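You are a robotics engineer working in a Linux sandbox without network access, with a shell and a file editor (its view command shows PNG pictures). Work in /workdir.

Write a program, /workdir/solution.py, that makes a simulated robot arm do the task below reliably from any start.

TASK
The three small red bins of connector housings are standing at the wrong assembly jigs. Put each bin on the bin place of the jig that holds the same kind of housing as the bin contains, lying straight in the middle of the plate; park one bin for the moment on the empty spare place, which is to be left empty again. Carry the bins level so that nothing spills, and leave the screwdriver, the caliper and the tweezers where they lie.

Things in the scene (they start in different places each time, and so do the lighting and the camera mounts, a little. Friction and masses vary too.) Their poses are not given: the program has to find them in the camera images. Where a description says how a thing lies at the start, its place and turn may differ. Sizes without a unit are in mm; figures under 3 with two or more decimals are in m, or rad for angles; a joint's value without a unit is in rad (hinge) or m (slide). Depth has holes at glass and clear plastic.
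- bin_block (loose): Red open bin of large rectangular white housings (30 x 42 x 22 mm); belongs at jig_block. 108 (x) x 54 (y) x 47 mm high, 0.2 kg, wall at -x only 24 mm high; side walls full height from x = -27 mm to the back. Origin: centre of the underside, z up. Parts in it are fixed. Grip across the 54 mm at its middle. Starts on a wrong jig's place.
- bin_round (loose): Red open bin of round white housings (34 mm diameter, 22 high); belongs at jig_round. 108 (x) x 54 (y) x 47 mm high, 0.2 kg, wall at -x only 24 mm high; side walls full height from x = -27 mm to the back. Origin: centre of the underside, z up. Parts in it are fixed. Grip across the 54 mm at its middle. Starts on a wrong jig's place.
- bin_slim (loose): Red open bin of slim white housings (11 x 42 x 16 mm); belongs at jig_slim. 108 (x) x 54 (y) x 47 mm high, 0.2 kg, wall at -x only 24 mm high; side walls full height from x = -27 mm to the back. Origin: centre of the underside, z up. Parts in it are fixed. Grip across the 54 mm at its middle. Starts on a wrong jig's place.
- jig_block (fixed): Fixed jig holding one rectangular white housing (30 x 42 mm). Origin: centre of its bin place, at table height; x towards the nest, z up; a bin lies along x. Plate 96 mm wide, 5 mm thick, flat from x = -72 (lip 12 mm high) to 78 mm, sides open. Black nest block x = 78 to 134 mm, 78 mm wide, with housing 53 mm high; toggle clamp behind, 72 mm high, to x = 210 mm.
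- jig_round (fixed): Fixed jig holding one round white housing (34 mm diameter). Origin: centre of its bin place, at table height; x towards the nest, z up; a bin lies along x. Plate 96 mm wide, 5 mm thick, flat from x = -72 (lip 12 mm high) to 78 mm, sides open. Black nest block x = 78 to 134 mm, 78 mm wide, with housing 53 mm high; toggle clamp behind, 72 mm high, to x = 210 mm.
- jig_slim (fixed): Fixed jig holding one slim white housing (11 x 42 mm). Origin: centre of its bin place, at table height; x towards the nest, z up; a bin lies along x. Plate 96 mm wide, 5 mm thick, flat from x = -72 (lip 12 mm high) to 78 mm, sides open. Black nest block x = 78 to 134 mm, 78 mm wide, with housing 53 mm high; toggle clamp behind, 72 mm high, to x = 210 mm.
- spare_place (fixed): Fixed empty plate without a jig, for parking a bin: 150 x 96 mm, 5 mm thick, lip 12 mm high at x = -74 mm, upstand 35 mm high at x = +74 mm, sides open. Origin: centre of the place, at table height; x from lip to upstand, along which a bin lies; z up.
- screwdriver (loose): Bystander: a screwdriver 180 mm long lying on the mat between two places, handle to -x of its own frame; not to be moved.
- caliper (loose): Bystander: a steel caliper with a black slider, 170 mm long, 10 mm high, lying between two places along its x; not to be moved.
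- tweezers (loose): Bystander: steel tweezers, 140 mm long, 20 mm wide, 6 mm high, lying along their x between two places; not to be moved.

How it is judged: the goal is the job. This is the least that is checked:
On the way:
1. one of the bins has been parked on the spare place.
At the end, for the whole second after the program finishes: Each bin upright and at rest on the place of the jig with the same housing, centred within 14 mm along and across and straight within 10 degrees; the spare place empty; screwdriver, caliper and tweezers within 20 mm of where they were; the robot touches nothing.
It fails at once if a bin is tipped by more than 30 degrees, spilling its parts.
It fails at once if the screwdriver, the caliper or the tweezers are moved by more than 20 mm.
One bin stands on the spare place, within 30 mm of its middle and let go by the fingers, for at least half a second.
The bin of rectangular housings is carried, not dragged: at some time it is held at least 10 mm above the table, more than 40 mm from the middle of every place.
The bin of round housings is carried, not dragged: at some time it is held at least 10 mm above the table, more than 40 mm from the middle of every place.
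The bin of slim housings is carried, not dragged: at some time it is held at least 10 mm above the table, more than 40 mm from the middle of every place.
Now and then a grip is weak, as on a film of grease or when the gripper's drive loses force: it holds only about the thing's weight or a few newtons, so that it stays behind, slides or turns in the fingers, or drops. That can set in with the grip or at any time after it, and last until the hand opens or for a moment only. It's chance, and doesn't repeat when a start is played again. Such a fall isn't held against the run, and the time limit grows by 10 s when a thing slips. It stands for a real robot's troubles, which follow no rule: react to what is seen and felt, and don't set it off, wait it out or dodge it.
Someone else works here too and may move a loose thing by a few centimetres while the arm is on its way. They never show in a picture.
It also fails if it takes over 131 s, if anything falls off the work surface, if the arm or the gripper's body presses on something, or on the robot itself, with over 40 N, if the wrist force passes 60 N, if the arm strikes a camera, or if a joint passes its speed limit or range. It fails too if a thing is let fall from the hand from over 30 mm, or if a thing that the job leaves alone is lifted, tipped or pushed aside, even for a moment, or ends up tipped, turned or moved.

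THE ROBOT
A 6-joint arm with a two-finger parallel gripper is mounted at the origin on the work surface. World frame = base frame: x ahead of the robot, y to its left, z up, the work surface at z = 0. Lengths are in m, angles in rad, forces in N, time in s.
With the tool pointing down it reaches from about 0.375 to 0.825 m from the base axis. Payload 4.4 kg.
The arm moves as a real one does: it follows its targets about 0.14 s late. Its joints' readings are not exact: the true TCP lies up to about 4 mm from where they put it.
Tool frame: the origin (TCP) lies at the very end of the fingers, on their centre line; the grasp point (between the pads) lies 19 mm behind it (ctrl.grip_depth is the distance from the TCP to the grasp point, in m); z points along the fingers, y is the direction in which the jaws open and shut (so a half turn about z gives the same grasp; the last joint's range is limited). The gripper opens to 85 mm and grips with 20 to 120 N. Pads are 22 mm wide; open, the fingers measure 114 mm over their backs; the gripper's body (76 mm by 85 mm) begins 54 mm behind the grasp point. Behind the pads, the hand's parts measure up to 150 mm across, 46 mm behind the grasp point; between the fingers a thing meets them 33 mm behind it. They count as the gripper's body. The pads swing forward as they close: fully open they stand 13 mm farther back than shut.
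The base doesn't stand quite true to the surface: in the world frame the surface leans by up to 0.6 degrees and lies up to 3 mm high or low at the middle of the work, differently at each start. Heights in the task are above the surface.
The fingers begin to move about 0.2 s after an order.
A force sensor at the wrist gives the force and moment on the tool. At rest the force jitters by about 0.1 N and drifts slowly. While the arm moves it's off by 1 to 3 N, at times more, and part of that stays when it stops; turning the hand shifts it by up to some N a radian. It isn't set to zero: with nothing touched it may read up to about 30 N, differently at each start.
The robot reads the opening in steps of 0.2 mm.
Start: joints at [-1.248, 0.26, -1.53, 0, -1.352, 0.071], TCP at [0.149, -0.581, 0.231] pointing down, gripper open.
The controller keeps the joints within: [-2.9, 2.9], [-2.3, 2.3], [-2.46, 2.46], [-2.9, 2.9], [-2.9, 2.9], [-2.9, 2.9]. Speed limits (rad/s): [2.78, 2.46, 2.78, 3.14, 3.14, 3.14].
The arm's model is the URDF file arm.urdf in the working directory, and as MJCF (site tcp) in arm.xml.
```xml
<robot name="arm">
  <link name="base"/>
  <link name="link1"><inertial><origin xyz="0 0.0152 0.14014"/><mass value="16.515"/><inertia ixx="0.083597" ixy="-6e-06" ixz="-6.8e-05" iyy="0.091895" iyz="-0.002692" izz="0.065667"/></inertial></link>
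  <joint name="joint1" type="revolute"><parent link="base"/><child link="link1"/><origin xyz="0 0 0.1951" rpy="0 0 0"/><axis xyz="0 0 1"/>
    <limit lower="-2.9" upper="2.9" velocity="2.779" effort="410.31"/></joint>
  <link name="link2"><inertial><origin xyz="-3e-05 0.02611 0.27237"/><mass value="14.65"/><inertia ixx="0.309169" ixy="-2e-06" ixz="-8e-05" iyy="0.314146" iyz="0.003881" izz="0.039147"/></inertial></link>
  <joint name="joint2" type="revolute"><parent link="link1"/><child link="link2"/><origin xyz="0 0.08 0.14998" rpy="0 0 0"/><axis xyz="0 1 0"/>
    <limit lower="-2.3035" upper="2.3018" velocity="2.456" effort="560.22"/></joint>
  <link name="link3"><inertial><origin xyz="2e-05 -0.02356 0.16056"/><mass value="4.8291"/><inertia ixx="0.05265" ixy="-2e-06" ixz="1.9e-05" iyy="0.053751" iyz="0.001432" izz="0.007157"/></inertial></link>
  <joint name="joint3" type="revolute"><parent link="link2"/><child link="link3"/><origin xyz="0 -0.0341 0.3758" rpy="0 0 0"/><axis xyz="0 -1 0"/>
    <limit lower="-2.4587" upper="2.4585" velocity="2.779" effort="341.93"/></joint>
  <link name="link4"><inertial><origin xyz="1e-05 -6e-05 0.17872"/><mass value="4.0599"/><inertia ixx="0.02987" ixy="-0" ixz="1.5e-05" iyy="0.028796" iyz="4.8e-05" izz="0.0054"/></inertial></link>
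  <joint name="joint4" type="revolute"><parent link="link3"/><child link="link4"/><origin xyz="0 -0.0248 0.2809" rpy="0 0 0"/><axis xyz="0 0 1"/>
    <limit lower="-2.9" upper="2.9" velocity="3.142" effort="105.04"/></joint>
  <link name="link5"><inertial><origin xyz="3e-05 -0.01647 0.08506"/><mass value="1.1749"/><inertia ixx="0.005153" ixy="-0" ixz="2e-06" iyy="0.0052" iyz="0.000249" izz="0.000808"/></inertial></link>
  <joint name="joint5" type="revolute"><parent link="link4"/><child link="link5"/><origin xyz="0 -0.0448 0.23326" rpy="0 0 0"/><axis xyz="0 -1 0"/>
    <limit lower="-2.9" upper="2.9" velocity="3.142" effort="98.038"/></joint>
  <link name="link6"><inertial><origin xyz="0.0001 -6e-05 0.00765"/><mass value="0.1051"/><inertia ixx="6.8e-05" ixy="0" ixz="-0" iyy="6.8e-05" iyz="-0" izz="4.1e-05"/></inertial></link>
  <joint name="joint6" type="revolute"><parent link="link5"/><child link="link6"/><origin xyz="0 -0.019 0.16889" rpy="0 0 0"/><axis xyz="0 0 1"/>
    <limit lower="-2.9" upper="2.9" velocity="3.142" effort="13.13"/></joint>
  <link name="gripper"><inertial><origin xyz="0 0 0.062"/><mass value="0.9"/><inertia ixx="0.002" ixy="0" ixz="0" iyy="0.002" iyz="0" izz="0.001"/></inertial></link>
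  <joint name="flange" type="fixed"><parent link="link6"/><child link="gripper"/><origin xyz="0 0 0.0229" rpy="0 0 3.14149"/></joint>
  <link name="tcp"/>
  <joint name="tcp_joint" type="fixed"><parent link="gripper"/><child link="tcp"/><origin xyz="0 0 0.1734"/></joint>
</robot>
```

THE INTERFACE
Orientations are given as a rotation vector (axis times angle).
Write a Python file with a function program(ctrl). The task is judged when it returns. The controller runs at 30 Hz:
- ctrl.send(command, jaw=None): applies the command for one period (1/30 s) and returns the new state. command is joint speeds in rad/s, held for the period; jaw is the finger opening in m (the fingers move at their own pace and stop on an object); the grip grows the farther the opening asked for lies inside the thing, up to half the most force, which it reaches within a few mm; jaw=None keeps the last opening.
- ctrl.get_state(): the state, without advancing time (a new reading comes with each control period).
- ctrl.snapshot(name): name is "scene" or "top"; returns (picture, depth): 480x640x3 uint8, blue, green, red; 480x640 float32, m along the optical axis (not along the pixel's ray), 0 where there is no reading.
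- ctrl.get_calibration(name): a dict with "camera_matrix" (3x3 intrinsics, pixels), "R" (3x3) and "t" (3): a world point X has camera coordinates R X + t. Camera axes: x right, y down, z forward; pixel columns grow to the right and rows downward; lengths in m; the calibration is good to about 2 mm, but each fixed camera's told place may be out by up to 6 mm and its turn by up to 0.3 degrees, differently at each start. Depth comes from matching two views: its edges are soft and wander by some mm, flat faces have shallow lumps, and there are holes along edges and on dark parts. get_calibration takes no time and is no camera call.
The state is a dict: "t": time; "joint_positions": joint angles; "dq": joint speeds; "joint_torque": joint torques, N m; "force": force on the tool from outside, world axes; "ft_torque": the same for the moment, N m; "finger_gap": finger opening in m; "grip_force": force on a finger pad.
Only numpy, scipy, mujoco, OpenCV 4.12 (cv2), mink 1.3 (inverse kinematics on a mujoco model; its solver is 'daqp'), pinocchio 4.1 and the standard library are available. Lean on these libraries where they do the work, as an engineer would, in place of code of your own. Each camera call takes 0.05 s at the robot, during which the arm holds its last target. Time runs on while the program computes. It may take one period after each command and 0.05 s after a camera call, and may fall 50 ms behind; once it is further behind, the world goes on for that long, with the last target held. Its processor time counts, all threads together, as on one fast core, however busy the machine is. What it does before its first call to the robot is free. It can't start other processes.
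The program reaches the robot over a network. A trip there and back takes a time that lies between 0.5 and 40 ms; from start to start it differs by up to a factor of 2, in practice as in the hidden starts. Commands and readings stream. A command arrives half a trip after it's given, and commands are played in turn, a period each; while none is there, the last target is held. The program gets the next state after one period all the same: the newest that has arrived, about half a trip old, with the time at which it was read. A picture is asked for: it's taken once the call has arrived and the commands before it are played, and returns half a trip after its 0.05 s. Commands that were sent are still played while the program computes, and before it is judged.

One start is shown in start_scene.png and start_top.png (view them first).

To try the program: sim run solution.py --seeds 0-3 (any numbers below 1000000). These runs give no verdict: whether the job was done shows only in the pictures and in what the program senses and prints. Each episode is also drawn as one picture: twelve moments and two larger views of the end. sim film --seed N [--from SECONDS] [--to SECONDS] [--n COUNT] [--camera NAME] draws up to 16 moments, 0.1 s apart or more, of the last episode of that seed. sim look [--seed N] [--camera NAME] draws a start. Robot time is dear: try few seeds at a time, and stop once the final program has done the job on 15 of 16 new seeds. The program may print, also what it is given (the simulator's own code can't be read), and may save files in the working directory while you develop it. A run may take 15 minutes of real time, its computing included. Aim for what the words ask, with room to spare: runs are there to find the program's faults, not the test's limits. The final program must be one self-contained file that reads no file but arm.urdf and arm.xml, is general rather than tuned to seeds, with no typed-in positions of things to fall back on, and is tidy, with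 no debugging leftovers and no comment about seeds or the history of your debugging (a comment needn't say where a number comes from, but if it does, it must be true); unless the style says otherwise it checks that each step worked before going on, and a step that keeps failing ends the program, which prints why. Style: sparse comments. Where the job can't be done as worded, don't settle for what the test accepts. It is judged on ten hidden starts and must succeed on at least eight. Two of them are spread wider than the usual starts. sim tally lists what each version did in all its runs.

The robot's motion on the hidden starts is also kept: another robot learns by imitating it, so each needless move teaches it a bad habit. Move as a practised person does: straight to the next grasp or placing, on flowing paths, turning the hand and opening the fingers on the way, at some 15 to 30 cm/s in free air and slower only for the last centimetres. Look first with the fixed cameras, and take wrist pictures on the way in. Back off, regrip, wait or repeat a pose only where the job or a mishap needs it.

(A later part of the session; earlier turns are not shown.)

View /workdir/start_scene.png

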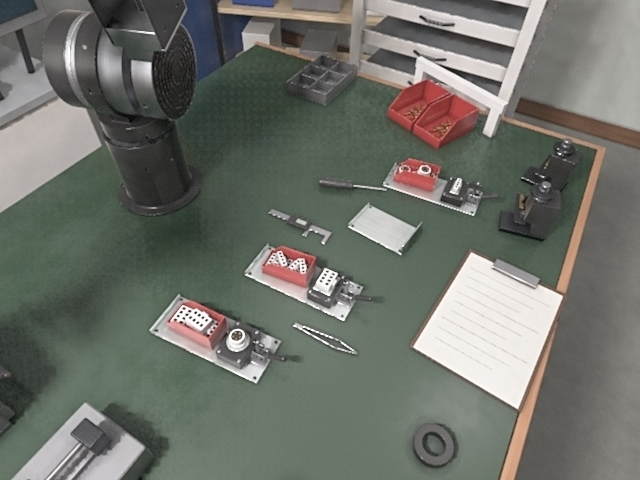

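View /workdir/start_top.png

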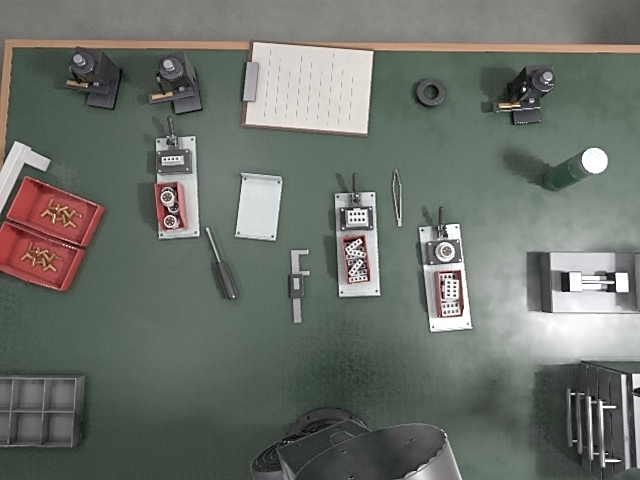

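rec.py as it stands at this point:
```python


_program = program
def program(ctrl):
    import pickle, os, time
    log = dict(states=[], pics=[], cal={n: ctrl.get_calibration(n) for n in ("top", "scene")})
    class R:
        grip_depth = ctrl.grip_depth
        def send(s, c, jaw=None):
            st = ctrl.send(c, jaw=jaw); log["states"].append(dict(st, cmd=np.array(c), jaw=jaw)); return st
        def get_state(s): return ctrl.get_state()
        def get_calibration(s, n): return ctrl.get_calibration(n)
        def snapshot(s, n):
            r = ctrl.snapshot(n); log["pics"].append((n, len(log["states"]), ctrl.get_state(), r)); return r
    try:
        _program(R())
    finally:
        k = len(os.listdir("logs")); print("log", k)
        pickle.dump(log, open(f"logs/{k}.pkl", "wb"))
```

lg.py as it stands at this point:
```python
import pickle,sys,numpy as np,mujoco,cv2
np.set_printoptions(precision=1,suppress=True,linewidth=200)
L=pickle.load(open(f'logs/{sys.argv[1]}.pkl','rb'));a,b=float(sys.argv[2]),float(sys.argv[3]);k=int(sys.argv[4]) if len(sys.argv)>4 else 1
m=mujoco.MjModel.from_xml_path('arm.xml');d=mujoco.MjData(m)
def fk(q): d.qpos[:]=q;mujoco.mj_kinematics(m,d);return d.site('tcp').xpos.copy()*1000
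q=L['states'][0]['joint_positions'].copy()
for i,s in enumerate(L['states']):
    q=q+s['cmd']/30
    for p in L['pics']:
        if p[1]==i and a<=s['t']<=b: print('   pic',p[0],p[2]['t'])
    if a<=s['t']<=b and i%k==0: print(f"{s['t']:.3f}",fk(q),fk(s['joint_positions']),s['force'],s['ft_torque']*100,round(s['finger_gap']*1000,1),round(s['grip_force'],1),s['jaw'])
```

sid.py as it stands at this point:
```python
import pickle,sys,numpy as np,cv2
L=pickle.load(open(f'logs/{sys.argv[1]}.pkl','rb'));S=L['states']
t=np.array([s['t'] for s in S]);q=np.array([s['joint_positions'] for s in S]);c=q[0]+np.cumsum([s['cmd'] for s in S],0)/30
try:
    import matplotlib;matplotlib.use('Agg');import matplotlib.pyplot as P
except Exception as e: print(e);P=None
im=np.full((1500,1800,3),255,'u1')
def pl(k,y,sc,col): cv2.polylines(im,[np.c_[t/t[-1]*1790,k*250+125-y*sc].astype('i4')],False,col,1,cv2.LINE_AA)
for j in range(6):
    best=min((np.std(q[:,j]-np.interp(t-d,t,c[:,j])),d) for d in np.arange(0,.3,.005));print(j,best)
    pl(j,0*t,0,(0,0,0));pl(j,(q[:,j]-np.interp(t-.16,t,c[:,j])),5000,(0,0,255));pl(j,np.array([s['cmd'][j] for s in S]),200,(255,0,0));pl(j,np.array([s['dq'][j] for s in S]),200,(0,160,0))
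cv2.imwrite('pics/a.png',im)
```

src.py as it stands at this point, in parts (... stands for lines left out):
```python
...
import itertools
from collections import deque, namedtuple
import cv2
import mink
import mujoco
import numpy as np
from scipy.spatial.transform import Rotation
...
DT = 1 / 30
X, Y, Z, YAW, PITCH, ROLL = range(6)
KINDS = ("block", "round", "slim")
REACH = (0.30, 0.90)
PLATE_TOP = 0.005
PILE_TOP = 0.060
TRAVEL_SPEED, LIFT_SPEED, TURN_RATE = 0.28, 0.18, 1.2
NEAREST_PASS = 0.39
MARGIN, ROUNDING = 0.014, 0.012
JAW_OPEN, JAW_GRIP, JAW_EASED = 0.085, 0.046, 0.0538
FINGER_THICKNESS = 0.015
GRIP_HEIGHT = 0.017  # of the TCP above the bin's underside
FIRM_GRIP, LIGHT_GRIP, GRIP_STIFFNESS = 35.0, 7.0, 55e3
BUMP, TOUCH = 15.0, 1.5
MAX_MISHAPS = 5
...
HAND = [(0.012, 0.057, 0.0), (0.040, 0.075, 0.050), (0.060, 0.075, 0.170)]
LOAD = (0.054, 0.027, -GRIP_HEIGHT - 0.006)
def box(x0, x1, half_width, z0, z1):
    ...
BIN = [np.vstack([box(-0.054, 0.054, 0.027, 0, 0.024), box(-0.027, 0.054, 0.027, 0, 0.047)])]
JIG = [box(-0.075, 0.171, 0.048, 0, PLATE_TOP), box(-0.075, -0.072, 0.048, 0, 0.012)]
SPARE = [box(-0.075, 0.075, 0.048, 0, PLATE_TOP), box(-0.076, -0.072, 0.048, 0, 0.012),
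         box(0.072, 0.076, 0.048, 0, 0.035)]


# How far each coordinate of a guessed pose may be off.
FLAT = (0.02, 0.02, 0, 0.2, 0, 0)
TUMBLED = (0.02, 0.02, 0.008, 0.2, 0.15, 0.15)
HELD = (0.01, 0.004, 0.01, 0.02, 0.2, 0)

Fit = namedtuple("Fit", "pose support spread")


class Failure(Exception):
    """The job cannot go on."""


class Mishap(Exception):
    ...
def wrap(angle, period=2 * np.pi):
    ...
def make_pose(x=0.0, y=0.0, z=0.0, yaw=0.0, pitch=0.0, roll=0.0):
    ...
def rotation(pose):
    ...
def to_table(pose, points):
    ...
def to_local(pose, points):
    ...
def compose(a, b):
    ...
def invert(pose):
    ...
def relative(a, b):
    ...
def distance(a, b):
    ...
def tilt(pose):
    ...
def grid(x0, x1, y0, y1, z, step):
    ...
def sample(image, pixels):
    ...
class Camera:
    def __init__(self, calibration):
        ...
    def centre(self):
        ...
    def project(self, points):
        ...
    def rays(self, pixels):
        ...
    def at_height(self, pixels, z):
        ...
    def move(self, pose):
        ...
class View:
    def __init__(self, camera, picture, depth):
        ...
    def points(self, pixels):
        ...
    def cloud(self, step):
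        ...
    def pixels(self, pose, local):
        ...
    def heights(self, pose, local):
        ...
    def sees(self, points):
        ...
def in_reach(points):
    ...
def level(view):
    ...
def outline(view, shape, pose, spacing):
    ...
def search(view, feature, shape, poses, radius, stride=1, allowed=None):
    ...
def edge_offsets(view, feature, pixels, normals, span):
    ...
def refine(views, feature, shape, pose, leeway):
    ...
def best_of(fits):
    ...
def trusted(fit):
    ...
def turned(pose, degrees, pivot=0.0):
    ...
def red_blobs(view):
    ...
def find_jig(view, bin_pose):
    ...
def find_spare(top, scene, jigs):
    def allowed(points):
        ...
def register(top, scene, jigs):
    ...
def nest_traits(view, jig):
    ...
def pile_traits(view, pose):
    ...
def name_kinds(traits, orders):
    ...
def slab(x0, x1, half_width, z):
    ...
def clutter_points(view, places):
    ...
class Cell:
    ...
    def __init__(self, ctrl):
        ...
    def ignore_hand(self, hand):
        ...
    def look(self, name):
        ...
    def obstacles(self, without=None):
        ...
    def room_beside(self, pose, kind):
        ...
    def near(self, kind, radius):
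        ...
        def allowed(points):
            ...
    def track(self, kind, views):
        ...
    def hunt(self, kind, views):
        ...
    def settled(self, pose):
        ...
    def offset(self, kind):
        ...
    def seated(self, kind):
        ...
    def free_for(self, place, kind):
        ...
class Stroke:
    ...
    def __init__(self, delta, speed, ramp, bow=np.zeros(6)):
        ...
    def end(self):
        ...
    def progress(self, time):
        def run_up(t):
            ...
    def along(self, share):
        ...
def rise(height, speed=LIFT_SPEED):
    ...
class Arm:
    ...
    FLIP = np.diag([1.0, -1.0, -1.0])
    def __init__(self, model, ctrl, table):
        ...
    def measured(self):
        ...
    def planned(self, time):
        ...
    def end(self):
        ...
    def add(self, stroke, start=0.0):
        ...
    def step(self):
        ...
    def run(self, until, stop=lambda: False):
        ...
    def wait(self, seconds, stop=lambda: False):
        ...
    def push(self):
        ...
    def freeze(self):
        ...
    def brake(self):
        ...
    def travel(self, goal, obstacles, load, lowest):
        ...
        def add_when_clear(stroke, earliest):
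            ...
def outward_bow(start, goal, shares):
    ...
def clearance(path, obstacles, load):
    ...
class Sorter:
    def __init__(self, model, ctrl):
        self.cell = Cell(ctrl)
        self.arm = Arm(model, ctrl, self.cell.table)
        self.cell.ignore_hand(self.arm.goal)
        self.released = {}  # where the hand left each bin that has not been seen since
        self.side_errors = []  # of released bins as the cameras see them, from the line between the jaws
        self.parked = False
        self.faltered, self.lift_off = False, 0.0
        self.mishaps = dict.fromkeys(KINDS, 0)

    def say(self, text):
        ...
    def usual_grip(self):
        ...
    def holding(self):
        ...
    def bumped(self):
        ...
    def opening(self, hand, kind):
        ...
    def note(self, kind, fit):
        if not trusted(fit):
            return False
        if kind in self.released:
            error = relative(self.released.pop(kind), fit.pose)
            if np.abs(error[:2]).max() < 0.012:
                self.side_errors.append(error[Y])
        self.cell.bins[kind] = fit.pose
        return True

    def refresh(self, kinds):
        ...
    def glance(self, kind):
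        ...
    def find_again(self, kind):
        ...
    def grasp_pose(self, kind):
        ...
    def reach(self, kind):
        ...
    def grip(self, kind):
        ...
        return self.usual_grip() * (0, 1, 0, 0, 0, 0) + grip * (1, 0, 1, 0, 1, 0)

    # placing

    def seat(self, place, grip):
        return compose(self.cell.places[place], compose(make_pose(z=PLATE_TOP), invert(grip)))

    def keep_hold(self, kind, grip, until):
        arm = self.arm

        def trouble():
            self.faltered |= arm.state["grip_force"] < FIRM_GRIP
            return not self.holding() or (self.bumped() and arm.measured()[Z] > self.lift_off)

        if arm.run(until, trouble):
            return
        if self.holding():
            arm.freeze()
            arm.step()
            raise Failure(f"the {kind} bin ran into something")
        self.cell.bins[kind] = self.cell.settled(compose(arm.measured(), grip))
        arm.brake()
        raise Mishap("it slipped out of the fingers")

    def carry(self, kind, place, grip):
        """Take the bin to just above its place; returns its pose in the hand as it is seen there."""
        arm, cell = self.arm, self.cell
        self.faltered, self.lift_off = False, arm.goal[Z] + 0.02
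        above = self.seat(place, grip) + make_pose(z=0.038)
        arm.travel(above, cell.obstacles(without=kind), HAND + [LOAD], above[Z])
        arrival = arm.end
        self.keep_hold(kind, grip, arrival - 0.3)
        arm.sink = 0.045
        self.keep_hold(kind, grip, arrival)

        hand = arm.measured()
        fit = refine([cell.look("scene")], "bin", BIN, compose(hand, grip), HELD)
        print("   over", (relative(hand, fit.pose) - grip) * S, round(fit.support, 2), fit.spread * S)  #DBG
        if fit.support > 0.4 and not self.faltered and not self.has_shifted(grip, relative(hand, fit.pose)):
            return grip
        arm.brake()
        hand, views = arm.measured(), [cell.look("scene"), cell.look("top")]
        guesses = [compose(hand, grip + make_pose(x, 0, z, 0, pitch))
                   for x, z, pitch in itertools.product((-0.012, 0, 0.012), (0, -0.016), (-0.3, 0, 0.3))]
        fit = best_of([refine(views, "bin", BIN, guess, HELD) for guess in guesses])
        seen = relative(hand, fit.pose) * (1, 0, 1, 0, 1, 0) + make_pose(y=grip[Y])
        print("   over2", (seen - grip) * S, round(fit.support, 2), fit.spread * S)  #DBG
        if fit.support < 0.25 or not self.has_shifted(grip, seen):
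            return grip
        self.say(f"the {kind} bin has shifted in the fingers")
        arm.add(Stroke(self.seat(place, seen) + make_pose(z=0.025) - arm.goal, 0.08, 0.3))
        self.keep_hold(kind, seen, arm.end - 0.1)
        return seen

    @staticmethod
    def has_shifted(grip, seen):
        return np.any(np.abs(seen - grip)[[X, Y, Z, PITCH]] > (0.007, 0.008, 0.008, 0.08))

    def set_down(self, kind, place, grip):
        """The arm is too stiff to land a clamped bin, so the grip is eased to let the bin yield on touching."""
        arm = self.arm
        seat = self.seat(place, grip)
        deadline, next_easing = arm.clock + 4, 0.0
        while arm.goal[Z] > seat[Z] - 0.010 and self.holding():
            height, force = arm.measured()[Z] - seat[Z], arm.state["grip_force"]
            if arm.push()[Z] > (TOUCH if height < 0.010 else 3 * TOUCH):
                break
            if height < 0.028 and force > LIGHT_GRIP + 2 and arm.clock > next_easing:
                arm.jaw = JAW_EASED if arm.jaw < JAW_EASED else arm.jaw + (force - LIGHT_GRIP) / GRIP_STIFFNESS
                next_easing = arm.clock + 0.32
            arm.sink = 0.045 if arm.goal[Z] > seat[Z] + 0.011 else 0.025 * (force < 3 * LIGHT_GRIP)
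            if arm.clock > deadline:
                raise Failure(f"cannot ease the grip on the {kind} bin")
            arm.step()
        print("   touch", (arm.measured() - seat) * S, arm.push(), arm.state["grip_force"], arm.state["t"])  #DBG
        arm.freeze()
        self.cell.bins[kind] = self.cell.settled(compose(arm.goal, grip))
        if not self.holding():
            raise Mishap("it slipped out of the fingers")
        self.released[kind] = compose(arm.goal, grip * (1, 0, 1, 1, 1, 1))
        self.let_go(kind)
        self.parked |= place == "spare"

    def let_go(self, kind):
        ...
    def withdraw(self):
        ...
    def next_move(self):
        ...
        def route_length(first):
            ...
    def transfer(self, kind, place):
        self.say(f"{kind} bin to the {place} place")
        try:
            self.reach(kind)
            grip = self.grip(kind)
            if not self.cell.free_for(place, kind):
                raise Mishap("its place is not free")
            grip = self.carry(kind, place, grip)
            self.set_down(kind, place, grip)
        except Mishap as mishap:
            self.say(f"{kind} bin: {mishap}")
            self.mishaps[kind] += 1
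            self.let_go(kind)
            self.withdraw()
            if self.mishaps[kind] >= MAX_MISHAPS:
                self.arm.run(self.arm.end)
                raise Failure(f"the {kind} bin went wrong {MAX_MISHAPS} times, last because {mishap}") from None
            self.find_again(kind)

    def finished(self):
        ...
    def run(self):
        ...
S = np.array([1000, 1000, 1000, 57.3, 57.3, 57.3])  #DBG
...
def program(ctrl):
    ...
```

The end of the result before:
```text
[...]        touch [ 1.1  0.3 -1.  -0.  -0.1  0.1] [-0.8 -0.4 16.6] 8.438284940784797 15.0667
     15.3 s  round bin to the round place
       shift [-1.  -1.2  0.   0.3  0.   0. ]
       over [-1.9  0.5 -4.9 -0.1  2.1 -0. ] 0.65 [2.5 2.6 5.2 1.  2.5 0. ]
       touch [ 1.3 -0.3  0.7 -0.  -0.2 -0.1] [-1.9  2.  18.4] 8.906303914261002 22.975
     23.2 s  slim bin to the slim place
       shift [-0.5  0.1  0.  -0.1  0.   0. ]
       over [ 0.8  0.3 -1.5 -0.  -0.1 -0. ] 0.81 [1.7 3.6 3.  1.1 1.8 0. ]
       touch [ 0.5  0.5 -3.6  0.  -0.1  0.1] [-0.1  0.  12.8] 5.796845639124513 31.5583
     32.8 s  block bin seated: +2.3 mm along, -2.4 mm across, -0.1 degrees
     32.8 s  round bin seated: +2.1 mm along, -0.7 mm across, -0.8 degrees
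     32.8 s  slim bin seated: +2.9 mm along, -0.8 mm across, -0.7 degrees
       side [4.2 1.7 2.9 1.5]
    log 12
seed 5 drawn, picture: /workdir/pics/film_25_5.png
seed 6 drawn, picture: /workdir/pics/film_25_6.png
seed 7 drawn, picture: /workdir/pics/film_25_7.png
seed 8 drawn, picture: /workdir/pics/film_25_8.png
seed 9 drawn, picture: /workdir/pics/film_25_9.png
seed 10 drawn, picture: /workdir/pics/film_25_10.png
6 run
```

```bash
cd /workdir; cat > ev.py <<'E'
import pickle,sys,numpy as np
for k in sys.argv[1:]:
    L=pickle.load(open(f'logs/{k}.pkl','rb'));S=L['states'];on=False;seg=[]
    for s in S:
        if s['jaw']==0.046:
            on|=s['finger_gap']<.0545
            if on: seg.append((s['t'],s['grip_force']))
        elif seg:
            a=np.array(seg[3:]);seg=[];on=False
            if len(a): print(k,f"{a[0,0]:.1f}-{a[-1,0]:.1f} first {a[0,1]:.1f} last {a[-1,1]:.1f} min {a[:,1].min():.1f} at {a[a[:,1].argmin(),0]:.2f} max {a[:,1].max():.1f}", '<<<' if np.ptp(a[:,1])>3 else '')
E
python3 ev.py 7 8 9 10 11 12; python3 lg.py 9 29.5 31.8 2;  python3 lg.py 12 7 8.7 2
cat > ov.py <<'E'
exec(open('src.py').read())
import pickle,sys
L=pickle.load(open(f'logs/{sys.argv[1]}.pkl','rb'));a,b=map(float,sys.argv[2:4])
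class C:
    i=0
    def get_calibration(s,n): return L['cal'][n]
    def snapshot(s,n): s.i+=1;return L['pics'][s.i-1][3]
    def get_state(s): return L['states'][0]
c=C();cell=Cell(c);arm=Arm(mujoco.MjModel.from_xml_path('arm.xml'),c,cell.table)
out=[]
for n,i,st,r in L['pics']:
  if a<=st['t']<=b:
    v=View(cell.cameras[n],*r);arm.state=L['states'][i-1];h=arm.measured();p=compose(h,make_pose(z=-.017))
    f=refine([v],'bin',BIN,p,HELD);print(n,st['t'],h*S,relative(h,f.pose)*S,f.support)
    l,nn=outline(v,BIN,p,2);px=v.pixels(p,l);o,fo=edge_offsets(v,'bin',px,nn,3);se=v.sees(to_table(p,l));u,w=px.mean(0).astype(int);col=[]
    for im in (r[0],cv2.cvtColor(np.clip(v.feature['bin']*250,0,255).astype('u1'),8)):
      im=cv2.resize(im,None,fx=5,fy=5,interpolation=cv2.INTER_CUBIC)
      for q,x,y,oo,n_ in zip(px,fo,se,o,nn):
        cv2.circle(im,tuple(((q+.5)*5).astype(int).tolist()),2,(0,255,0) if x and y else (255,0,0) if x else (0,0,255),-1)
      col.append(cv2.getRectSubPix(im,(560,560),(u*5.,w*5.)))
    out.append(np.vstack(col))
cv2.imwrite('pics/a.png',np.hstack(out))
E
python3 ov.py 12 6 8
```

View /workdir/pics/a.png

```text
7 4.0-7.0 first 63.4 last 63.4 min 63.4 at 4.28 max 63.4 
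7 11.4-13.5 first 63.1 last 63.1 min 63.0 at 12.03 max 63.1 
7 18.2-19.8 first 62.9 last 63.0 min 62.9 at 18.92 max 63.0 
7 24.2-26.0 first 63.0 last 63.0 min 62.9 at 25.02 max 63.0 
8 3.9-6.2 first 63.0 last 63.0 min 62.9 at 4.69 max 63.0 
8 10.6-13.3 first 62.7 last 62.8 min 62.7 at 12.43 max 62.8 
8 19.4-21.9 first 63.6 last 63.5 min 63.4 at 20.79 max 63.6 
8 26.2-28.9 first 63.1 last 63.0 min 63.0 at 27.21 max 63.1 
9 4.0-6.4 first 63.1 last 63.2 min 63.1 at 4.82 max 63.2 
9 11.9-14.2 first 63.0 last 63.0 min 62.9 at 12.57 max 63.0 
9 19.4-21.5 first 63.1 last 63.8 min 63.1 at 19.35 max 63.8 
9 26.9-31.1 first 62.9 last 70.3 min 20.6 at 28.34 max 71.2 <<<
10 4.0-7.1 first 63.0 last 63.0 min 62.9 at 4.81 max 63.0 
10 11.3-13.7 first 63.2 last 63.2 min 63.1 at 12.11 max 63.2 
10 18.1-21.2 first 63.3 last 63.3 min 63.3 at 18.73 max 63.3 
10 25.5-29.5 first 63.7 last 63.7 min 63.7 at 28.90 max 63.7 
11 3.6-5.9 first 64.1 last 64.0 min 64.0 at 5.60 max 64.1 
11 10.9-14.7 first 63.6 last 63.6 min 63.6 at 11.18 max 63.7 
11 19.9-22.0 first 63.1 last 63.1 min 63.0 at 20.62 max 63.1 
11 27.0-28.8 first 62.8 last 62.8 min 62.7 at 27.61 max 62.8 
12 4.6-7.9 first 61.8 last 63.2 min 61.8 at 4.63 max 63.2 
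12 12.1-14.2 first 63.1 last 63.2 min 63.1 at 12.30 max 63.3 
12 19.1-22.2 first 64.1 last 64.1 min 64.0 at 21.42 max 64.1 
12 26.7-30.7 first 63.4 last 63.5 min 63.4 at 26.86 max 63.5 
29.508 [508.  177.3 115.2] [501.8 137.3 120.3] [ 0.4 -4.8 -1.2] [-11.6   0.9  -6. ] 53.0 70.2 0.046
29.575 [511.  195.7 115.4] [504.6 155.6 120.6] [-0.3 -5.9 -1.9] [-12.3   3.3  -5.4] 53.0 70.2 0.046
29.642 [514.  214.1 115.3] [507.6 174.1 120.9] [-0.9 -5.7 -1.5] [-12.4   2.8  -6.1] 53.0 70.2 0.046
29.708 [517.  232.6 114.2] [510.7 192.6 121.1] [ 0.1 -5.8 -1.7] [-13.1   2.5  -6.4] 53.0 70.2 0.046
29.775 [520.1 251.  111.5] [513.8 211.1 121.2] [ 0.  -5.2 -1.3] [-12.6   2.7  -5.2] 53.0 70.2 0.046
29.842 [523.1 269.5 107. ] [517.2 229.7 120.5] [-0.2 -5.4 -1.6] [-13.4   2.3  -5.9] 53.0 70.2 0.046
29.908 [526.2 287.9 101. ] [520.6 248.4 118.7] [ 0.2 -5.4 -1.8] [-11.7   1.   -6.1] 53.0 70.2 0.046
29.975 [529.2 306.2  94.2] [523.5 266.8 115.1] [ 0.2 -5.4 -0.7] [-11.4   0.6  -6. ] 53.0 70.2 0.046
30.042 [532.1 323.2  87.6] [525.7 284.7 109.7] [ 0.3 -4.3 -1.1] [-10.7   1.3  -5.4] 53.0 70.2 0.046
30.108 [534.4 337.4  81.9] [527.5 302.  103. ] [-0.1 -4.4 -1.7] [-8.8  1.3 -5.5] 53.0 70.2 0.046
30.175 [536.2 348.   77.5] [529.3 318.2  95.7] [-0.3 -5.3 -1.7] [-6.9  3.2 -5.4] 53.0 70.2 0.046
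30.242 [537.4 354.9  73.6] [531.6 332.6  88.4] [ 0.6 -4.2 -1.5] [-3.7 -1.1 -6.1] 53.0 70.3 0.046
30.308 [538.  358.4  69.7] [533.2 343.6  82.1] [ 0.1 -4.3 -1.3] [-3.  -0.3 -6.1] 53.0 70.3 0.046
30.375 [538.2 359.5  65.3] [535.2 351.1  76.9] [-0.  -4.7 -2.5] [-4.7  0.2 -6.1] 53.0 70.3 0.046
30.442 [538.2 359.6  60.8] [537.1 355.5  72.5] [ 0.2 -4.1 -1.2] [-4.3 -1.  -5.6] 53.0 70.3 0.046
30.508 [538.3 359.6  56.8] [538.  357.6  68.4] [ 0.2 -4.7 -1.3] [-6.2  0.  -4.5] 53.0 70.3 0.046
30.575 [538.3 359.7  53.6] [538.8 358.6  65. ] [ 0.3 -5.2 -1.7] [-11.5   1.9  -6.7] 53.0 70.3 0.046
   pic scene 30.6333
30.700 [538.3 359.7  51.2] [540.1 359.7  59.9] [-0.1 -4.9 -1.8] [-10.9   1.3  -5.7] 53.0 70.3 0.046
30.767 [538.3 359.7  49.8] [540.2 360.   57.5] [-0.5 -5.3 -1.6] [-12.    2.3  -6.3] 53.0 70.3 0.046
30.833 [538.3 359.7  49.2] [540.2 360.3  55.2] [ 0.1 -5.5 -1.4] [-11.7   0.5  -5. ] 53.0 70.3 0.046
   pic scene 30.8917
   pic top 30.9583
31.125 [538.3 359.7  48.2] [539.5 360.5  50.6] [-0.  -5.3 -1.5] [-11.    0.8  -5.2] 53.0 70.3 0.0538
31.192 [538.3 359.7  46.4] [539.6 360.7  50.6] [-0.2 -5.5 -1.6] [-12.4   1.8  -5.6] 53.0 70.3 0.0538
31.258 [538.3 359.7  43.6] [540.1 361.1  50.4] [-0.2 -5.3 -1.4] [-12.2   1.1  -6.5] 53.0 70.3 0.0538
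31.325 [538.3 359.8  40.6] [540.7 361.5  49.5] [-0.1 -5.2 -0.9] [-11.    0.6  -5. ] 53.8 20.7 0.0538
31.392 [538.4 359.8  37.6] [541.1 361.9  47.4] [-0.1 -4.9 -0.7] [-9.9 -1.1 -5.6] 53.8 11.5 0.0538
31.458 [538.4 359.8  34.6] [540.8 361.7  43.9] [ 0.1 -4.9 -1.4] [-10.3   0.7  -4.7] 53.8 11.4 0.05388038238102824
31.525 [538.4 359.8  32.2] [539.9 361.   39.5] [ 0.2 -5.1 -1.8] [-11.5   1.   -6.6] 53.8 11.4 0.05388038238102824
31.592 [538.4 359.9  30.6] [538.9 360.2  35.2] [-0.1 -5.3 -2. ] [-12.    1.7  -5.7] 53.8 11.4 0.05388038238102824
31.658 [538.4 359.9  28.9] [538.2 359.6  31.7] [-0.3 -5.1 -1.8] [-12.2   1.8  -6.4] 53.9 7.5 0.05388038238102824
31.725 [538.  359.5  30.5] [538.  359.5  29.5] [-1.1 -5.3  0.9] [-8.   0.6 -4.9] 53.9 7.0 0.085
31.792 [538.  359.5  30.5] [538.  359.5  28.5] [-0.6 -4.8  0.8] [ 3.1 -4.1 -2.2] 53.9 7.0 0.085
   pic scene 7.0333
7.100 [ 614.6 -372.3   47.3] [ 616.5 -370.5   56.8] [3.  9.4 3.9] [-39.8  20.3 -10.6] 53.1 63.2 0.046
7.167 [ 614.6 -372.2   45.9] [ 616.4 -371.1   54.3] [3.1 9.3 3.8] [-39.2  20.4  -9.7] 53.1 63.2 0.046
7.233 [ 614.6 -372.2   45.3] [ 616.2 -371.6   51.5] [3.3 9.1 4. ] [-39.8  19.9  -9. ] 53.1 63.2 0.046
   pic scene 7.2917
   pic top 7.3583
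7.525 [ 614.6 -372.2   45.3] [ 615.  -372.3   45.7] [2.9 9.6 4.4] [-39.8  20.  -10.9] 53.1 63.2 0.046
7.592 [ 614.7 -372.2   45.2] [ 615.3 -372.6   45.7] [ 2.6 10.1  4.3] [-35.6  22.8 -10.6] 53.1 63.2 0.046
7.658 [ 614.9 -372.2   45.1] [ 616.7 -374.2   45.3] [3.6 9.8 4.4] [-33.2  18.6 -10.6] 53.1 63.2 0.046
7.725 [ 615.2 -372.2   44.9] [ 618.1 -375.6   43.1] [3.7 8.7 4.8] [-44.  18. -10.] 53.1 63.1 0.046
7.792 [ 615.5 -372.1   44.7] [ 618.3 -374.6   39.8] [3.8 9.7 3.7] [-37.3  18.5 -10.4] 53.1 63.1 0.046
7.858 [ 615.7 -372.1   44.6] [ 616.4 -373.8   37.9] [3.3 9.4 3.6] [-38.3  26.2 -10.9] 53.1 63.2 0.046
7.925 [ 615.7 -372.1   43.9] [ 613.7 -373.4   38.8] [2.9 9.  3.5] [-36.9  36.8  -9.9] 53.1 63.2 0.0538
7.992 [ 615.7 -372.1   42.3] [ 612.2 -373.7   42.1] [2.3 8.8 3.9] [-38.5  43.8 -10.8] 53.1 63.2 0.0538
8.058 [ 615.7 -372.1   39.9] [ 613.4 -374.4   45.8] [2.3 9.5 4.4] [-37.3  42.1 -11.8] 53.1 63.2 0.0538
8.125 [ 615.7 -372.    36.9] [ 616.  -374.9   47. ] [ 3.3 10.4  4.1] [-34.3  35.5 -12.2] 53.8 12.3 0.0538
8.192 [ 615.7 -372.    33.9] [ 617.2 -374.9   45.3] [2.8 9.8 4.4] [-38.2  38.2 -12.4] 53.8 11.8 0.0538
8.258 [ 615.7 -372.    30.9] [ 617.5 -374.7   41.7] [3.2 9.8 4.9] [-37.4  36.9 -11.6] 53.8 11.8 0.05388677681999239
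8.325 [ 615.7 -372.    28.1] [ 617.3 -374.3   37. ] [3.  9.6 4.5] [-38.6  38.  -11.4] 53.8 11.8 0.05388677681999239
8.392 [ 615.7 -372.    26.2] [ 617.  -374.    32.3] [ 2.9 10.   3.8] [-37.1  39.4 -11.3] 53.8 11.8 0.05388677681999239
8.458 [ 615.7 -371.9   24.6] [ 616.9 -373.8   28.7] [3.6 9.6 5.5] [-41.7  36.3 -11.9] 53.9 6.6 0.05388677681999239
8.525 [ 616.8 -373.7   27.3] [ 616.6 -373.6   26.1] [3.5 9.2 5.6] [-43.1  35.3 -11.1] 53.9 6.5 0.085
8.592 [ 616.8 -373.7   27.3] [ 616.  -373.2   24.6] [3.  9.7 5.5] [-41.4  42.  -10. ] 53.9 6.5 0.085
8.658 [ 616.8 -373.7   27.3] [ 616.  -373.2   24.6] [3.4 9.5 5.6] [-41.2  38.9 -11.2] 53.9 6.5 0.085
scene 7.0333 [ 612.8 -369.9   62.2    7.3   -0.1    0.3] [ -3.7   4.4 -24.7   0.1   6.9  -0. ] 0.5238095238095238
scene 7.2917 [ 614.4 -373.8   53.1    7.3   -0.3   -0.1] [ -3.1   4.  -22.7  -0.    4.7   0. ] 0.41346153846153844
top 7.3583 [ 614.4 -373.8   53.1    7.3   -0.3   -0.1] [ -1.2   0.6 -18.1   0.1   2.4   0. ] 0.18181818181818182
```

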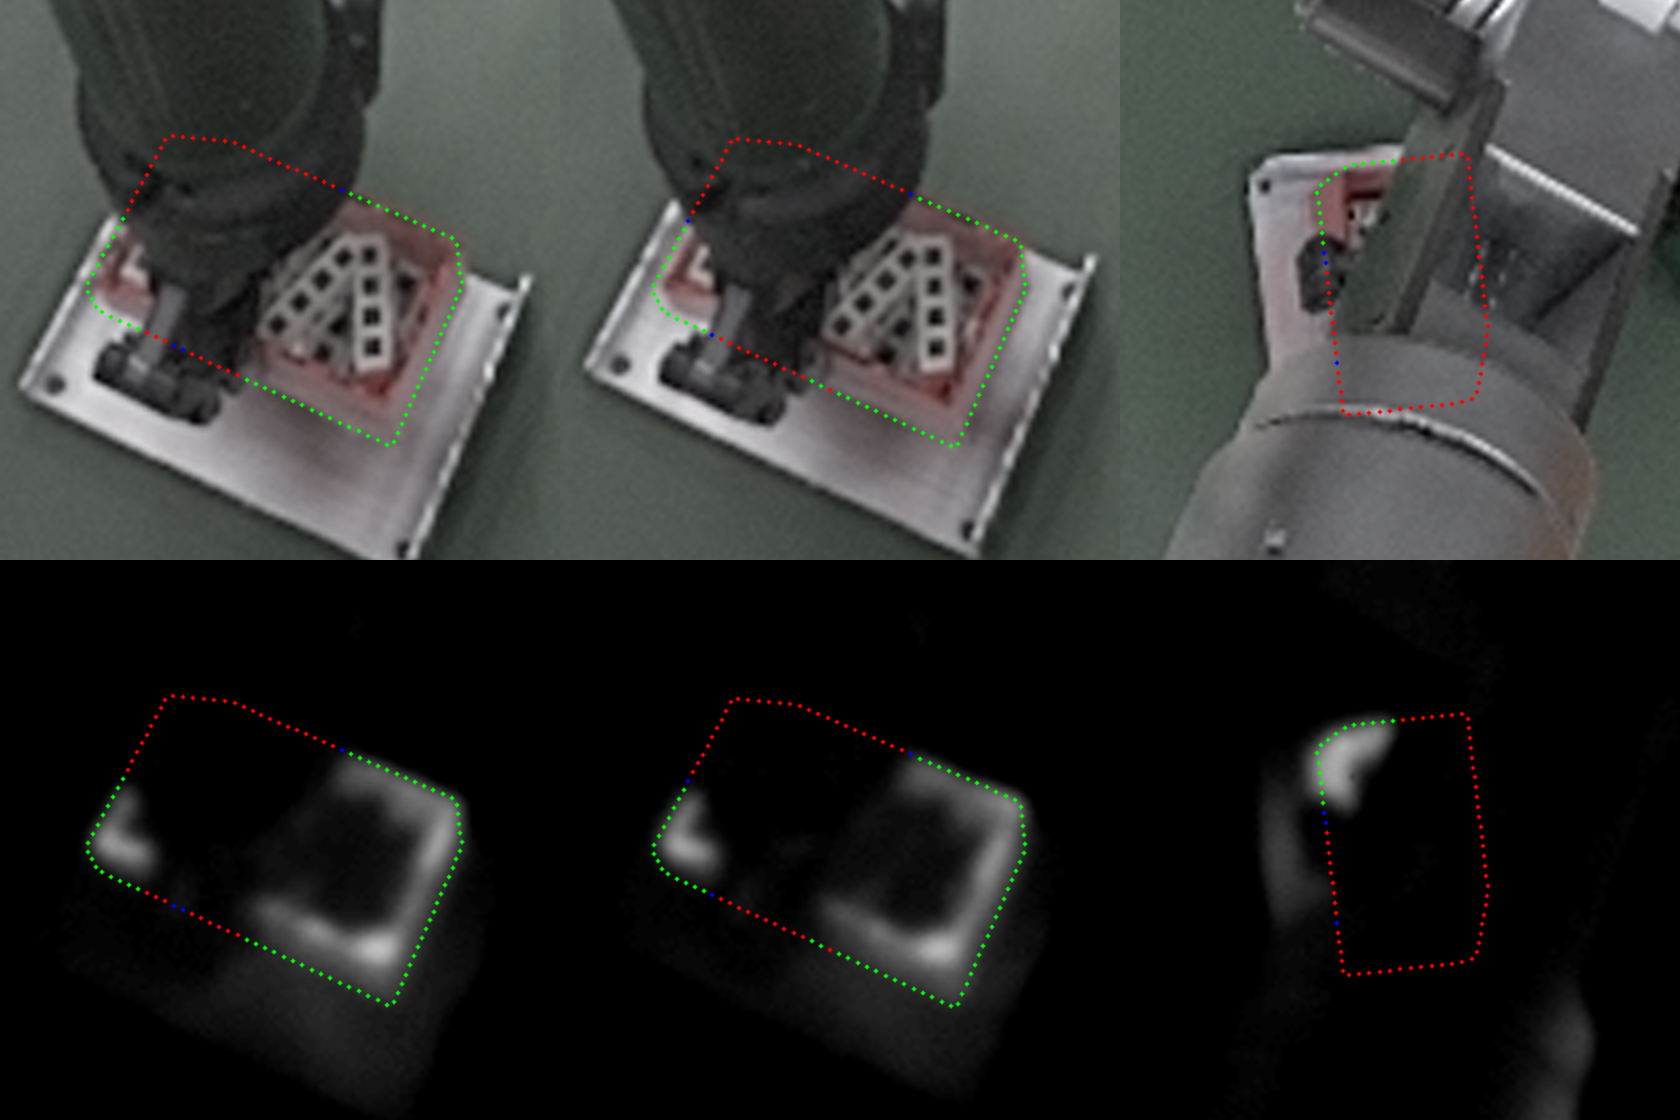

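```bash
cd /workdir; python3 - <<'E'
s=open('src.py').read()
a=s.index('    def keep_hold(');b=s.index('    def set_down(')
s=s[:a]+'''    def keep_hold(self, kind, grip, until):
        """Play the planned path, feeling for a slip or a collision."""
        arm = self.arm
        while arm.clock < until:
            arm.step()
            if not self.holding():
                self.cell.bins[kind] = self.cell.settled(compose(arm.measured(), grip))
                arm.brake()
                raise Mishap("it slipped out of the fingers")
            self.grip_forces.append(arm.state["grip_force"])
            if len(self.grip_forces) > 15 and self.bumped():
                arm.freeze()
                arm.step()
                raise Failure(f"the {kind} bin ran into something")

    def carry(self, kind, place, grip):
        """Take the bin to just above its place; returns its pose in the hand there."""
        arm, cell = self.arm, self.cell
        self.grip_forces = []
        above = self.seat(place, grip) + make_pose(z=0.038)
        arm.travel(above, cell.obstacles(without=kind), HAND + [LOAD], above[Z])
        arrival = arm.end
        self.keep_hold(kind, grip, arrival - 0.3)
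        if self.grip_steady():
            arm.sink = 0.045
        self.keep_hold(kind, grip, arrival)
        if self.grip_steady():
            hand = arm.measured()
            fit = refine([cell.look("scene")], "bin", BIN, compose(hand, grip), HELD)
            print("   over", (relative(hand, fit.pose) - grip) * S, round(fit.support, 2), fit.spread * S)  #DBG
            if fit.support > 0.3 and np.all(np.abs(relative(hand, fit.pose) - grip) < SHIFT_SEEN):
                return grip
        arm.brake()
        grip = self.measure_grip(grip)
        self.say(f"the {kind} bin has shifted in the fingers")
        arm.add(Stroke(self.seat(place, grip) + make_pose(z=0.028) - arm.goal, 0.06, 0.4))
        self.keep_hold(kind, grip, arm.end - 0.1)
        return grip

    def grip_steady(self):
        """The pad force stays constant unless the drive falters or the bin moves on the pads."""
        return np.ptp(self.grip_forces[4:]) < 3.0

    def measure_grip(self, grip):
        hand, views = self.arm.measured(), [self.cell.look("scene"), self.cell.look("top")]
        guesses = [compose(hand, grip + make_pose(x, 0, z, 0, pitch))
                   for x, z, pitch in itertools.product((-0.012, 0, 0.012), (0, -0.016), (-0.3, 0, 0.3))]
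        fit = best_of([refine(views, "bin", BIN, guess, HELD) for guess in guesses])
        seen = relative(hand, fit.pose)
        print("   over2", (seen - grip) * S, round(fit.support, 2), fit.spread * S)  #DBG
        if fit.support < 0.2:
            return grip
        return make_pose(seen[X], grip[Y], min(seen[Z], grip[Z]), 0, seen[PITCH] * (abs(seen[PITCH]) > 0.1))

'''+s[b:]
s=s.replace("        self.faltered, self.lift_off = False, 0.0\n","        self.grip_forces = []\n")
s=s.replace("\nFit = namedtuple","# Differences from the expected pose of a held bin that one picture can be trusted to show.\nSHIFT_SEEN = (0.008, 0.010, 0.012, 0.1, 0.18, 0.1)\n\nFit = namedtuple")
s=s.replace('''        self.cell.bins[kind] = fit.pose
        return True''','''        if distance(self.cell.bins[kind], fit.pose) > 0.005: print("   MOVED", kind, self.arm.state["t"], (fit.pose - self.cell.bins[kind]) * S, fit.support)  #DBG
        self.cell.bins[kind] = fit.pose
        return True''')
open('src.py','w').write(s)
E
cat src.py rec.py > dev.py; sim run dev.py --seeds 12-19 > o.txt; grep -v -e shift\ \\[ -e 'bin to the' -e drawn o.txt | cut -c1-150; python3 ev.py $(seq 13 20) | grep '<<<'
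```

```text
seed 12: ran (33.37 s, 0.69 s of it while the program computed)
  peaks (forces smoothed over 0.04 s; joint_speed as a share of its limit): {'wrist_N': 17.68, 'joint_speed': 0.22}
  printed:
       over [ 0.2  0.6  0.2 -0.2 -0.  -0. ] 0.77 [1.7 3.1 4.  1.  1.9 0. ]
       touch [ 1.1  0.6 -1.   0.  -0.1  0. ] [-2.1 -0.6 16.7] 7.33660857193172 7.3583
       over [ 2.5  1.2  0.7 -0.4  1.8  0. ] 0.55 [3.  1.7 6.8 0.9 4.9 0. ]
       touch [ 0.9 -0.8  0.1 -0.  -0.1 -0.1] [-1.4  3.5 16.7] 7.458766847848892 13.975
       over [-0.9 -1.   1.  -0.4  1.6 -0. ] 0.64 [1.5 2.1 4.7 1.  3.  0. ]
       touch [ 1.  -0.3 -0.7  0.  -0.1 -0. ] [-1.3  2.5 10.2] 8.099775910377502 23.4917
       over [ 1.1  0.1 -2.7 -0.1 -0.8 -0. ] 0.81 [1.7 3.6 3.1 1.1 1.9 0. ]
       touch [ 0.7  0.9  0.1  0.  -0.1  0.1] [-2.2 -2.  18.1] 7.517077464144677 30.5917
     31.9 s  block bin seated: +0.2 mm along, -0.8 mm across, -0.7 degrees
     31.9 s  round bin seated: +3.4 mm along, -0.4 mm across, +0.1 degrees
     31.9 s  slim bin seated: +2.6 mm along, +1.6 mm across, -0.8 degrees
       side [1.8 3.7 2.  0.7]
    log 14
seed 13: ran (33.94 s, 0.54 s of it while the program computed)
  peaks (forces smoothed over 0.04 s; joint_speed as a share of its limit): {'wrist_N': 26.26, 'joint_speed': 0.28}
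  printed:
       over [ 0.3  2.3  0.1  0.  -1.9  0. ] 0.58 [2.2 1.6 5.6 0.9 3.1 0. ]
       touch [ 1.  -0.5 -0.1 -0.  -0.1 -0.1] [0.5 2.2 7.8] 8.057134738191962 9.1917
       over [ 0.4 -1.  -3.2 -0.1 -0.5  0. ] 0.77 [2.4 3.4 3.8 1.1 2.2 0. ]
       touch [ 1.2  0.4 -0.2 -0.  -0.1  0.1] [-2.7 -1.8 20.7] 9.02686417568475 16.05
       over [-3.   0.4 -2.3  0.2 -0.1  0. ] 0.76 [1.7 2.4 4.3 1.  2.1 0. ]
       touch [ 1.  -0.3 -1.   0.  -0.1 -0.1] [-1.9  3.7 20.1] 8.808494886470726 23.2083
       over [-0.6 -0.2 -3.  -0.  -0.1 -0. ] 0.81 [1.8 3.6 3.1 1.1 1.8 0. ]
       touch [ 0.8  0.7 -0.1  0.  -0.1  0.1] [-2.3 -3.1 21.6] 9.34562380425632 31.1333
     32.4 s  block bin seated: +1.0 mm along, -1.3 mm across, -0.8 degrees
     32.4 s  round bin seated: +2.0 mm along, -1.4 mm across, -0.0 degrees
     32.4 s  slim bin seated: -1.0 mm along, -0.8 mm across, -0.7 degrees
       side [ 2.9  1.3  1.8 -0.4]
    log 15
seed 14: ran (34.06 s, 0.45 s of it while the program computed)
  peaks (forces smoothed over 0.04 s; joint_speed as a share of its limit): {'wrist_N': 21.89, 'joint_speed': 0.28}
  printed:
       over [ 4.3  5.   0.2  0.1 -1.   0. ] 0.56 [2.1 1.7 6.4 0.9 3.6 0. ]
       touch [ 1.  -0.6  1.   0.  -0.1 -0.1] [-1.8  5.1 22.4] 8.946956768631935 8.6333
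       MOVED slim 11.6667 [ 3.2  6.   0.  -0.1  0.   0. ] 0.838150289017341
       over [-0.4 -1.8 -0.1  0.1 -0.2 -0. ] 0.84 [1.7 3.2 3.7 1.1 2.  0. ]
       touch [ 1.1  0.3 -0.9  0.  -0.1  0. ] [-2.6  4.9 21.3] 8.451131042093039 15.5833
       over [ 3.8 -1.6 -0.3  0.5 -1.6  0. ] 0.68 [2.6 2.7 5.  1.  2.4 0. ]
       touch [ 1.2 -0.3 -0.2  0.  -0.1 -0. ] [-0.7  1.6 22.2] 9.371486585587263 23.0167
       over [-2.5 -0.7 -1.   0.  -0.3  0. ] 0.82 [1.6 3.6 3.  1.1 1.8 0. ]
       touch [ 0.6  0.7 -2.   0.  -0.1  0.1] [-0.5 -1.1  6. ] 6.613302758996724 31.2583
     32.5 s  block bin seated: +0.5 mm along, +0.4 mm across, -0.1 degrees
     32.5 s  round bin seated: +3.3 mm along, -1.0 mm across, -0.4 degrees
     32.5 s  slim bin seated: -1.8 mm along, -0.0 mm across, -0.7 degrees
       side [6.  6.1 5.1 5.1]
    log 13
seed 15: ran (33.02 s, 0.39 s of it while the program computed)
  peaks (forces smoothed over 0.04 s; joint_speed as a share of its limit): {'wrist_N': 24.84, 'joint_speed': 0.24}
  printed:
       over [ 2.9  0.8  1.5 -0.2 -0.6 -0. ] 0.61 [2.2 1.9 5.2 1.  2.9 0. ]
       touch [ 1.1 -0.1  0.9 -0.  -0.1 -0. ] [ 0.   1.9 23.5] 9.934917725622654 7.2
       over [ 1.5 -0.9 -1.3 -0.1 -0.   0. ] 0.76 [2.  2.8 4.4 1.  2.2 0. ]
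       touch [ 1.2 -0.3 -0.  -0.  -0.2 -0. ] [-1.5  4.6 23.8] 9.83035258948803 14.6083
       over [ 0.7 -1.5 -1.7  0.  -0.1 -0. ] 0.8 [1.5 3.3 3.6 1.1 1.9 0. ]
       touch [ 1.2  0.2  0.   0.  -0.1  0.1] [-1.3  0.1 20.7] 9.444487880682573 21.65
       over [-0.4 -0.3  0.4 -0.  -0.3 -0. ] 0.83 [1.7 3.6 3.1 1.1 1.8 0. ]
       touch [ 0.6  0.5 -3.   0.  -0.1  0.1] [-1.5 -2.   8.1] 8.011729158461094 30.25
     31.5 s  block bin seated: +1.6 mm along, -0.3 mm across, +0.1 degrees
     31.5 s  round bin seated: +1.5 mm along, -1.0 mm across, +0.5 degrees
     31.5 s  slim bin seated: +2.2 mm along, -0.6 mm across, -0.5 degrees
       side [2.9 2.9 2.2 1.3]
    log 16
seed 16: ran (31.39 s, 0.47 s of it while the program computed)
  peaks (forces smoothed over 0.04 s; joint_speed as a share of its limit): {'wrist_N': 20.72, 'joint_speed': 0.21}
  printed:
       over [ 0.1 -0.4 -0.7 -0.   0.6 -0. ] 0.78 [1.6 2.9 4.1 1.  2.  0. ]
       touch [ 1.1 -0.3 -1.  -0.  -0.1 -0. ] [-2.3 -1.1 18.2] 7.562600746750832 6.8333
       over [ 0.3  0.2 -1.1  0.1 -0.7  0. ] 0.55 [2.5 1.6 6.  0.9 3.2 0. ]
       touch [ 1.2 -0.3  0.  -0.  -0.2 -0. ] [-0.5  3.8 19.6] 7.800615727901459 14.9667
       over [ 0.9 -0.2 -3.1 -0.  -0.5 -0. ] 0.82 [1.8 3.5 3.2 1.1 1.8 0. ]
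       touch [ 0.8  0.7 -0.7  0.  -0.1  0.1] [-3.6 -2.4 24.8] 10.94084545969963 21.9417
       over [ 1.3  0.  -1.3 -0.1 -1.3  0. ] 0.58 [2.1 2.8 5.5 1.  3.2 0. ]
       touch [ 1.1  0.  -0.2  0.  -0.1 -0. ] [ 1.3 -0.3  3. ] 8.643458224833012 28.5333
     29.8 s  block bin seated: +1.3 mm along, +0.4 mm across, +0.4 degrees
     29.8 s  round bin seated: +0.5 mm along, +1.0 mm across, -0.5 degrees
     29.8 s  slim bin seated: +2.7 mm along, -0.7 mm across, -0.0 degrees
       side [ 0.3  1.8 -0.2  0.6]
    log 17
seed 17: ran (31.86 s, 0.33 s of it while the program computed)
  peaks (forces smoothed over 0.04 s; joint_speed as a share of its limit): {'wrist_N': 20.61, 'joint_speed': 0.25}
  printed:
       over [-0.5  1.2 -0.3 -0.2 -0.  -0. ] 0.73 [2.  3.4 3.9 1.1 2.2 0. ]
       touch [ 0.9  0.7 -1.2 -0.  -0.1  0.1] [ 1.3 -0.3  3.6] 7.471102215349674 7.0417
       over [ 3.1  2.5 -0.3 -0.  -1.3 -0. ] 0.46 [3.8 1.6 7.  0.9 5.5 0. ]
       touch [ 0.8 -0.8 -0.  -0.  -0.1 -0.1] [-0.2  1.5 18. ] 8.377402103506029 13.8083
       over [-1.4  1.2 -4.4 -0.   1.  -0. ] 0.75 [1.9 2.6 4.7 1.  2.3 0. ]
       touch [ 1.  -0.3 -0.2 -0.  -0.1 -0. ] [-0.9  2.1 13.5] 7.959031853824854 22.6333
       over [-3.1 -0.1 -4.   0.2  0.2  0. ] 0.85 [1.5 3.6 3.1 1.1 1.7 0. ]
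       touch [ 0.9  0.5 -0.1  0.  -0.1  0.1] [-3.6 -1.7 24. ] 11.044476740062237 29.0667
     30.3 s  block bin seated: +3.1 mm along, +2.3 mm across, -0.8 degrees
     30.3 s  round bin seated: +2.3 mm along, -0.6 mm across, -0.9 degrees
     30.3 s  slim bin seated: -1.0 mm along, -0.6 mm across, +0.3 degrees
       side [1.9 5.1 3.1 2. ]
    log 18
seed 18: ran (32.35 s, 0.49 s of it while the program computed)
  peaks (forces smoothed over 0.04 s; joint_speed as a share of its limit): {'wrist_N': 15.45, 'joint_speed': 0.22}
  printed:
       over [ 0.6  0.7  1.9 -0.1  0.6 -0. ] 0.77 [1.1 3.2 3.5 1.1 1.8 0. ]
       touch [ 0.8 -0.1 -2.1 -0.  -0.1  0. ] [ 0.5 -0.3  3.1] 6.572133935987949 7.6417
       over [ 1.4 -0.4 -2.5 -0.2  0.2 -0. ] 0.49 [2.5 1.6 6.  0.9 3.5 0. ]
       touch [ 0.7 -0.8  1.  -0.  -0.1 -0.1] [-0.1 -0.1  5.5] 8.391400307882577 14.1583
       over [-0.7 -0.9 -1.3  0.2 -0.5  0. ] 0.67 [2.1 2.7 4.4 1.  2.1 0. ]
       touch [ 1.1 -0.1  0.5  0.  -0.1 -0. ] [-0.1  1.2 11.6] 7.937877271324396 22.8333
       over [ 0.8 -0.2 -2.2 -0.2 -0.4  0. ] 0.81 [1.4 3.6 3.1 1.1 1.8 0. ]
       touch [ 0.6  0.8 -0.9  0.  -0.1  0.1] [-0.8 -0.4 14.1] 7.812403421849012 29.525
     30.8 s  block bin seated: +3.0 mm along, -0.8 mm across, -1.4 degrees
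     30.8 s  round bin seated: +3.6 mm along, +0.4 mm across, -0.4 degrees
     30.8 s  slim bin seated: +0.5 mm along, -0.3 mm across, -0.7 degrees
       side [3.  4.  3.5 1.8]
    log 19
seed 19: ran (33.87 s, 0.69 s of it while the program computed)
  peaks (forces smoothed over 0.04 s; joint_speed as a share of its limit): {'wrist_N': 19.94, 'joint_speed': 0.22}
  printed:
       over [-0.3  1.3  3.1 -0.  -0.2 -0. ] 0.77 [1.4 3.2 3.6 1.1 1.8 0. ]
       touch [ 0.9  0.4 -1.   0.  -0.1  0. ] [-0.2 -0.8  5. ] 6.566322818398476 7.375
       over [ 3.8  1.  -3.7 -0.3 -2.2 -0. ] 0.57 [2.6 1.8 6.4 0.9 4.  0. ]
       touch [ 1.  -0.6  0.9 -0.  -0.1 -0.1] [-1.6  3.7 18. ] 7.978157016914338 15.6667
       over2 [-0.6 -2.3 -0.5  0.3  1.5 -0. ] 0.71 [1.  0.9 1.5 0.8 1.7 0. ]
     22.3 s  the block bin has shifted in the fingers
       touch [ 0.3  1.1 -1.3  0.1 -0.1  0.1] [-3.6 -1.2 18.1] 8.508627265691757 24.2083
       over [ 1.9 -0.9 -0.8  0.2 -2.1 -0. ] 0.72 [2.2 2.7 4.6 1.  2.3 0. ]
       touch [ 1.1 -0.2 -1.  -0.  -0.2 -0. ] [ 0.2  3.5 17.6] 7.835186175070703 31.1
     32.4 s  block bin seated: +1.2 mm along, -1.4 mm across, -0.1 degrees
     32.4 s  round bin seated: +2.2 mm along, -0.5 mm across, -0.1 degrees
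     32.4 s  slim bin seated: +4.4 mm along, +0.6 mm across, -0.6 degrees
       side [4.8 5.9 3.  4.6]
    log 20
8 run
20 19.1-23.3 first 63.1 last 44.1 min 44.1 at 19.84 max 63.4 <<<
```

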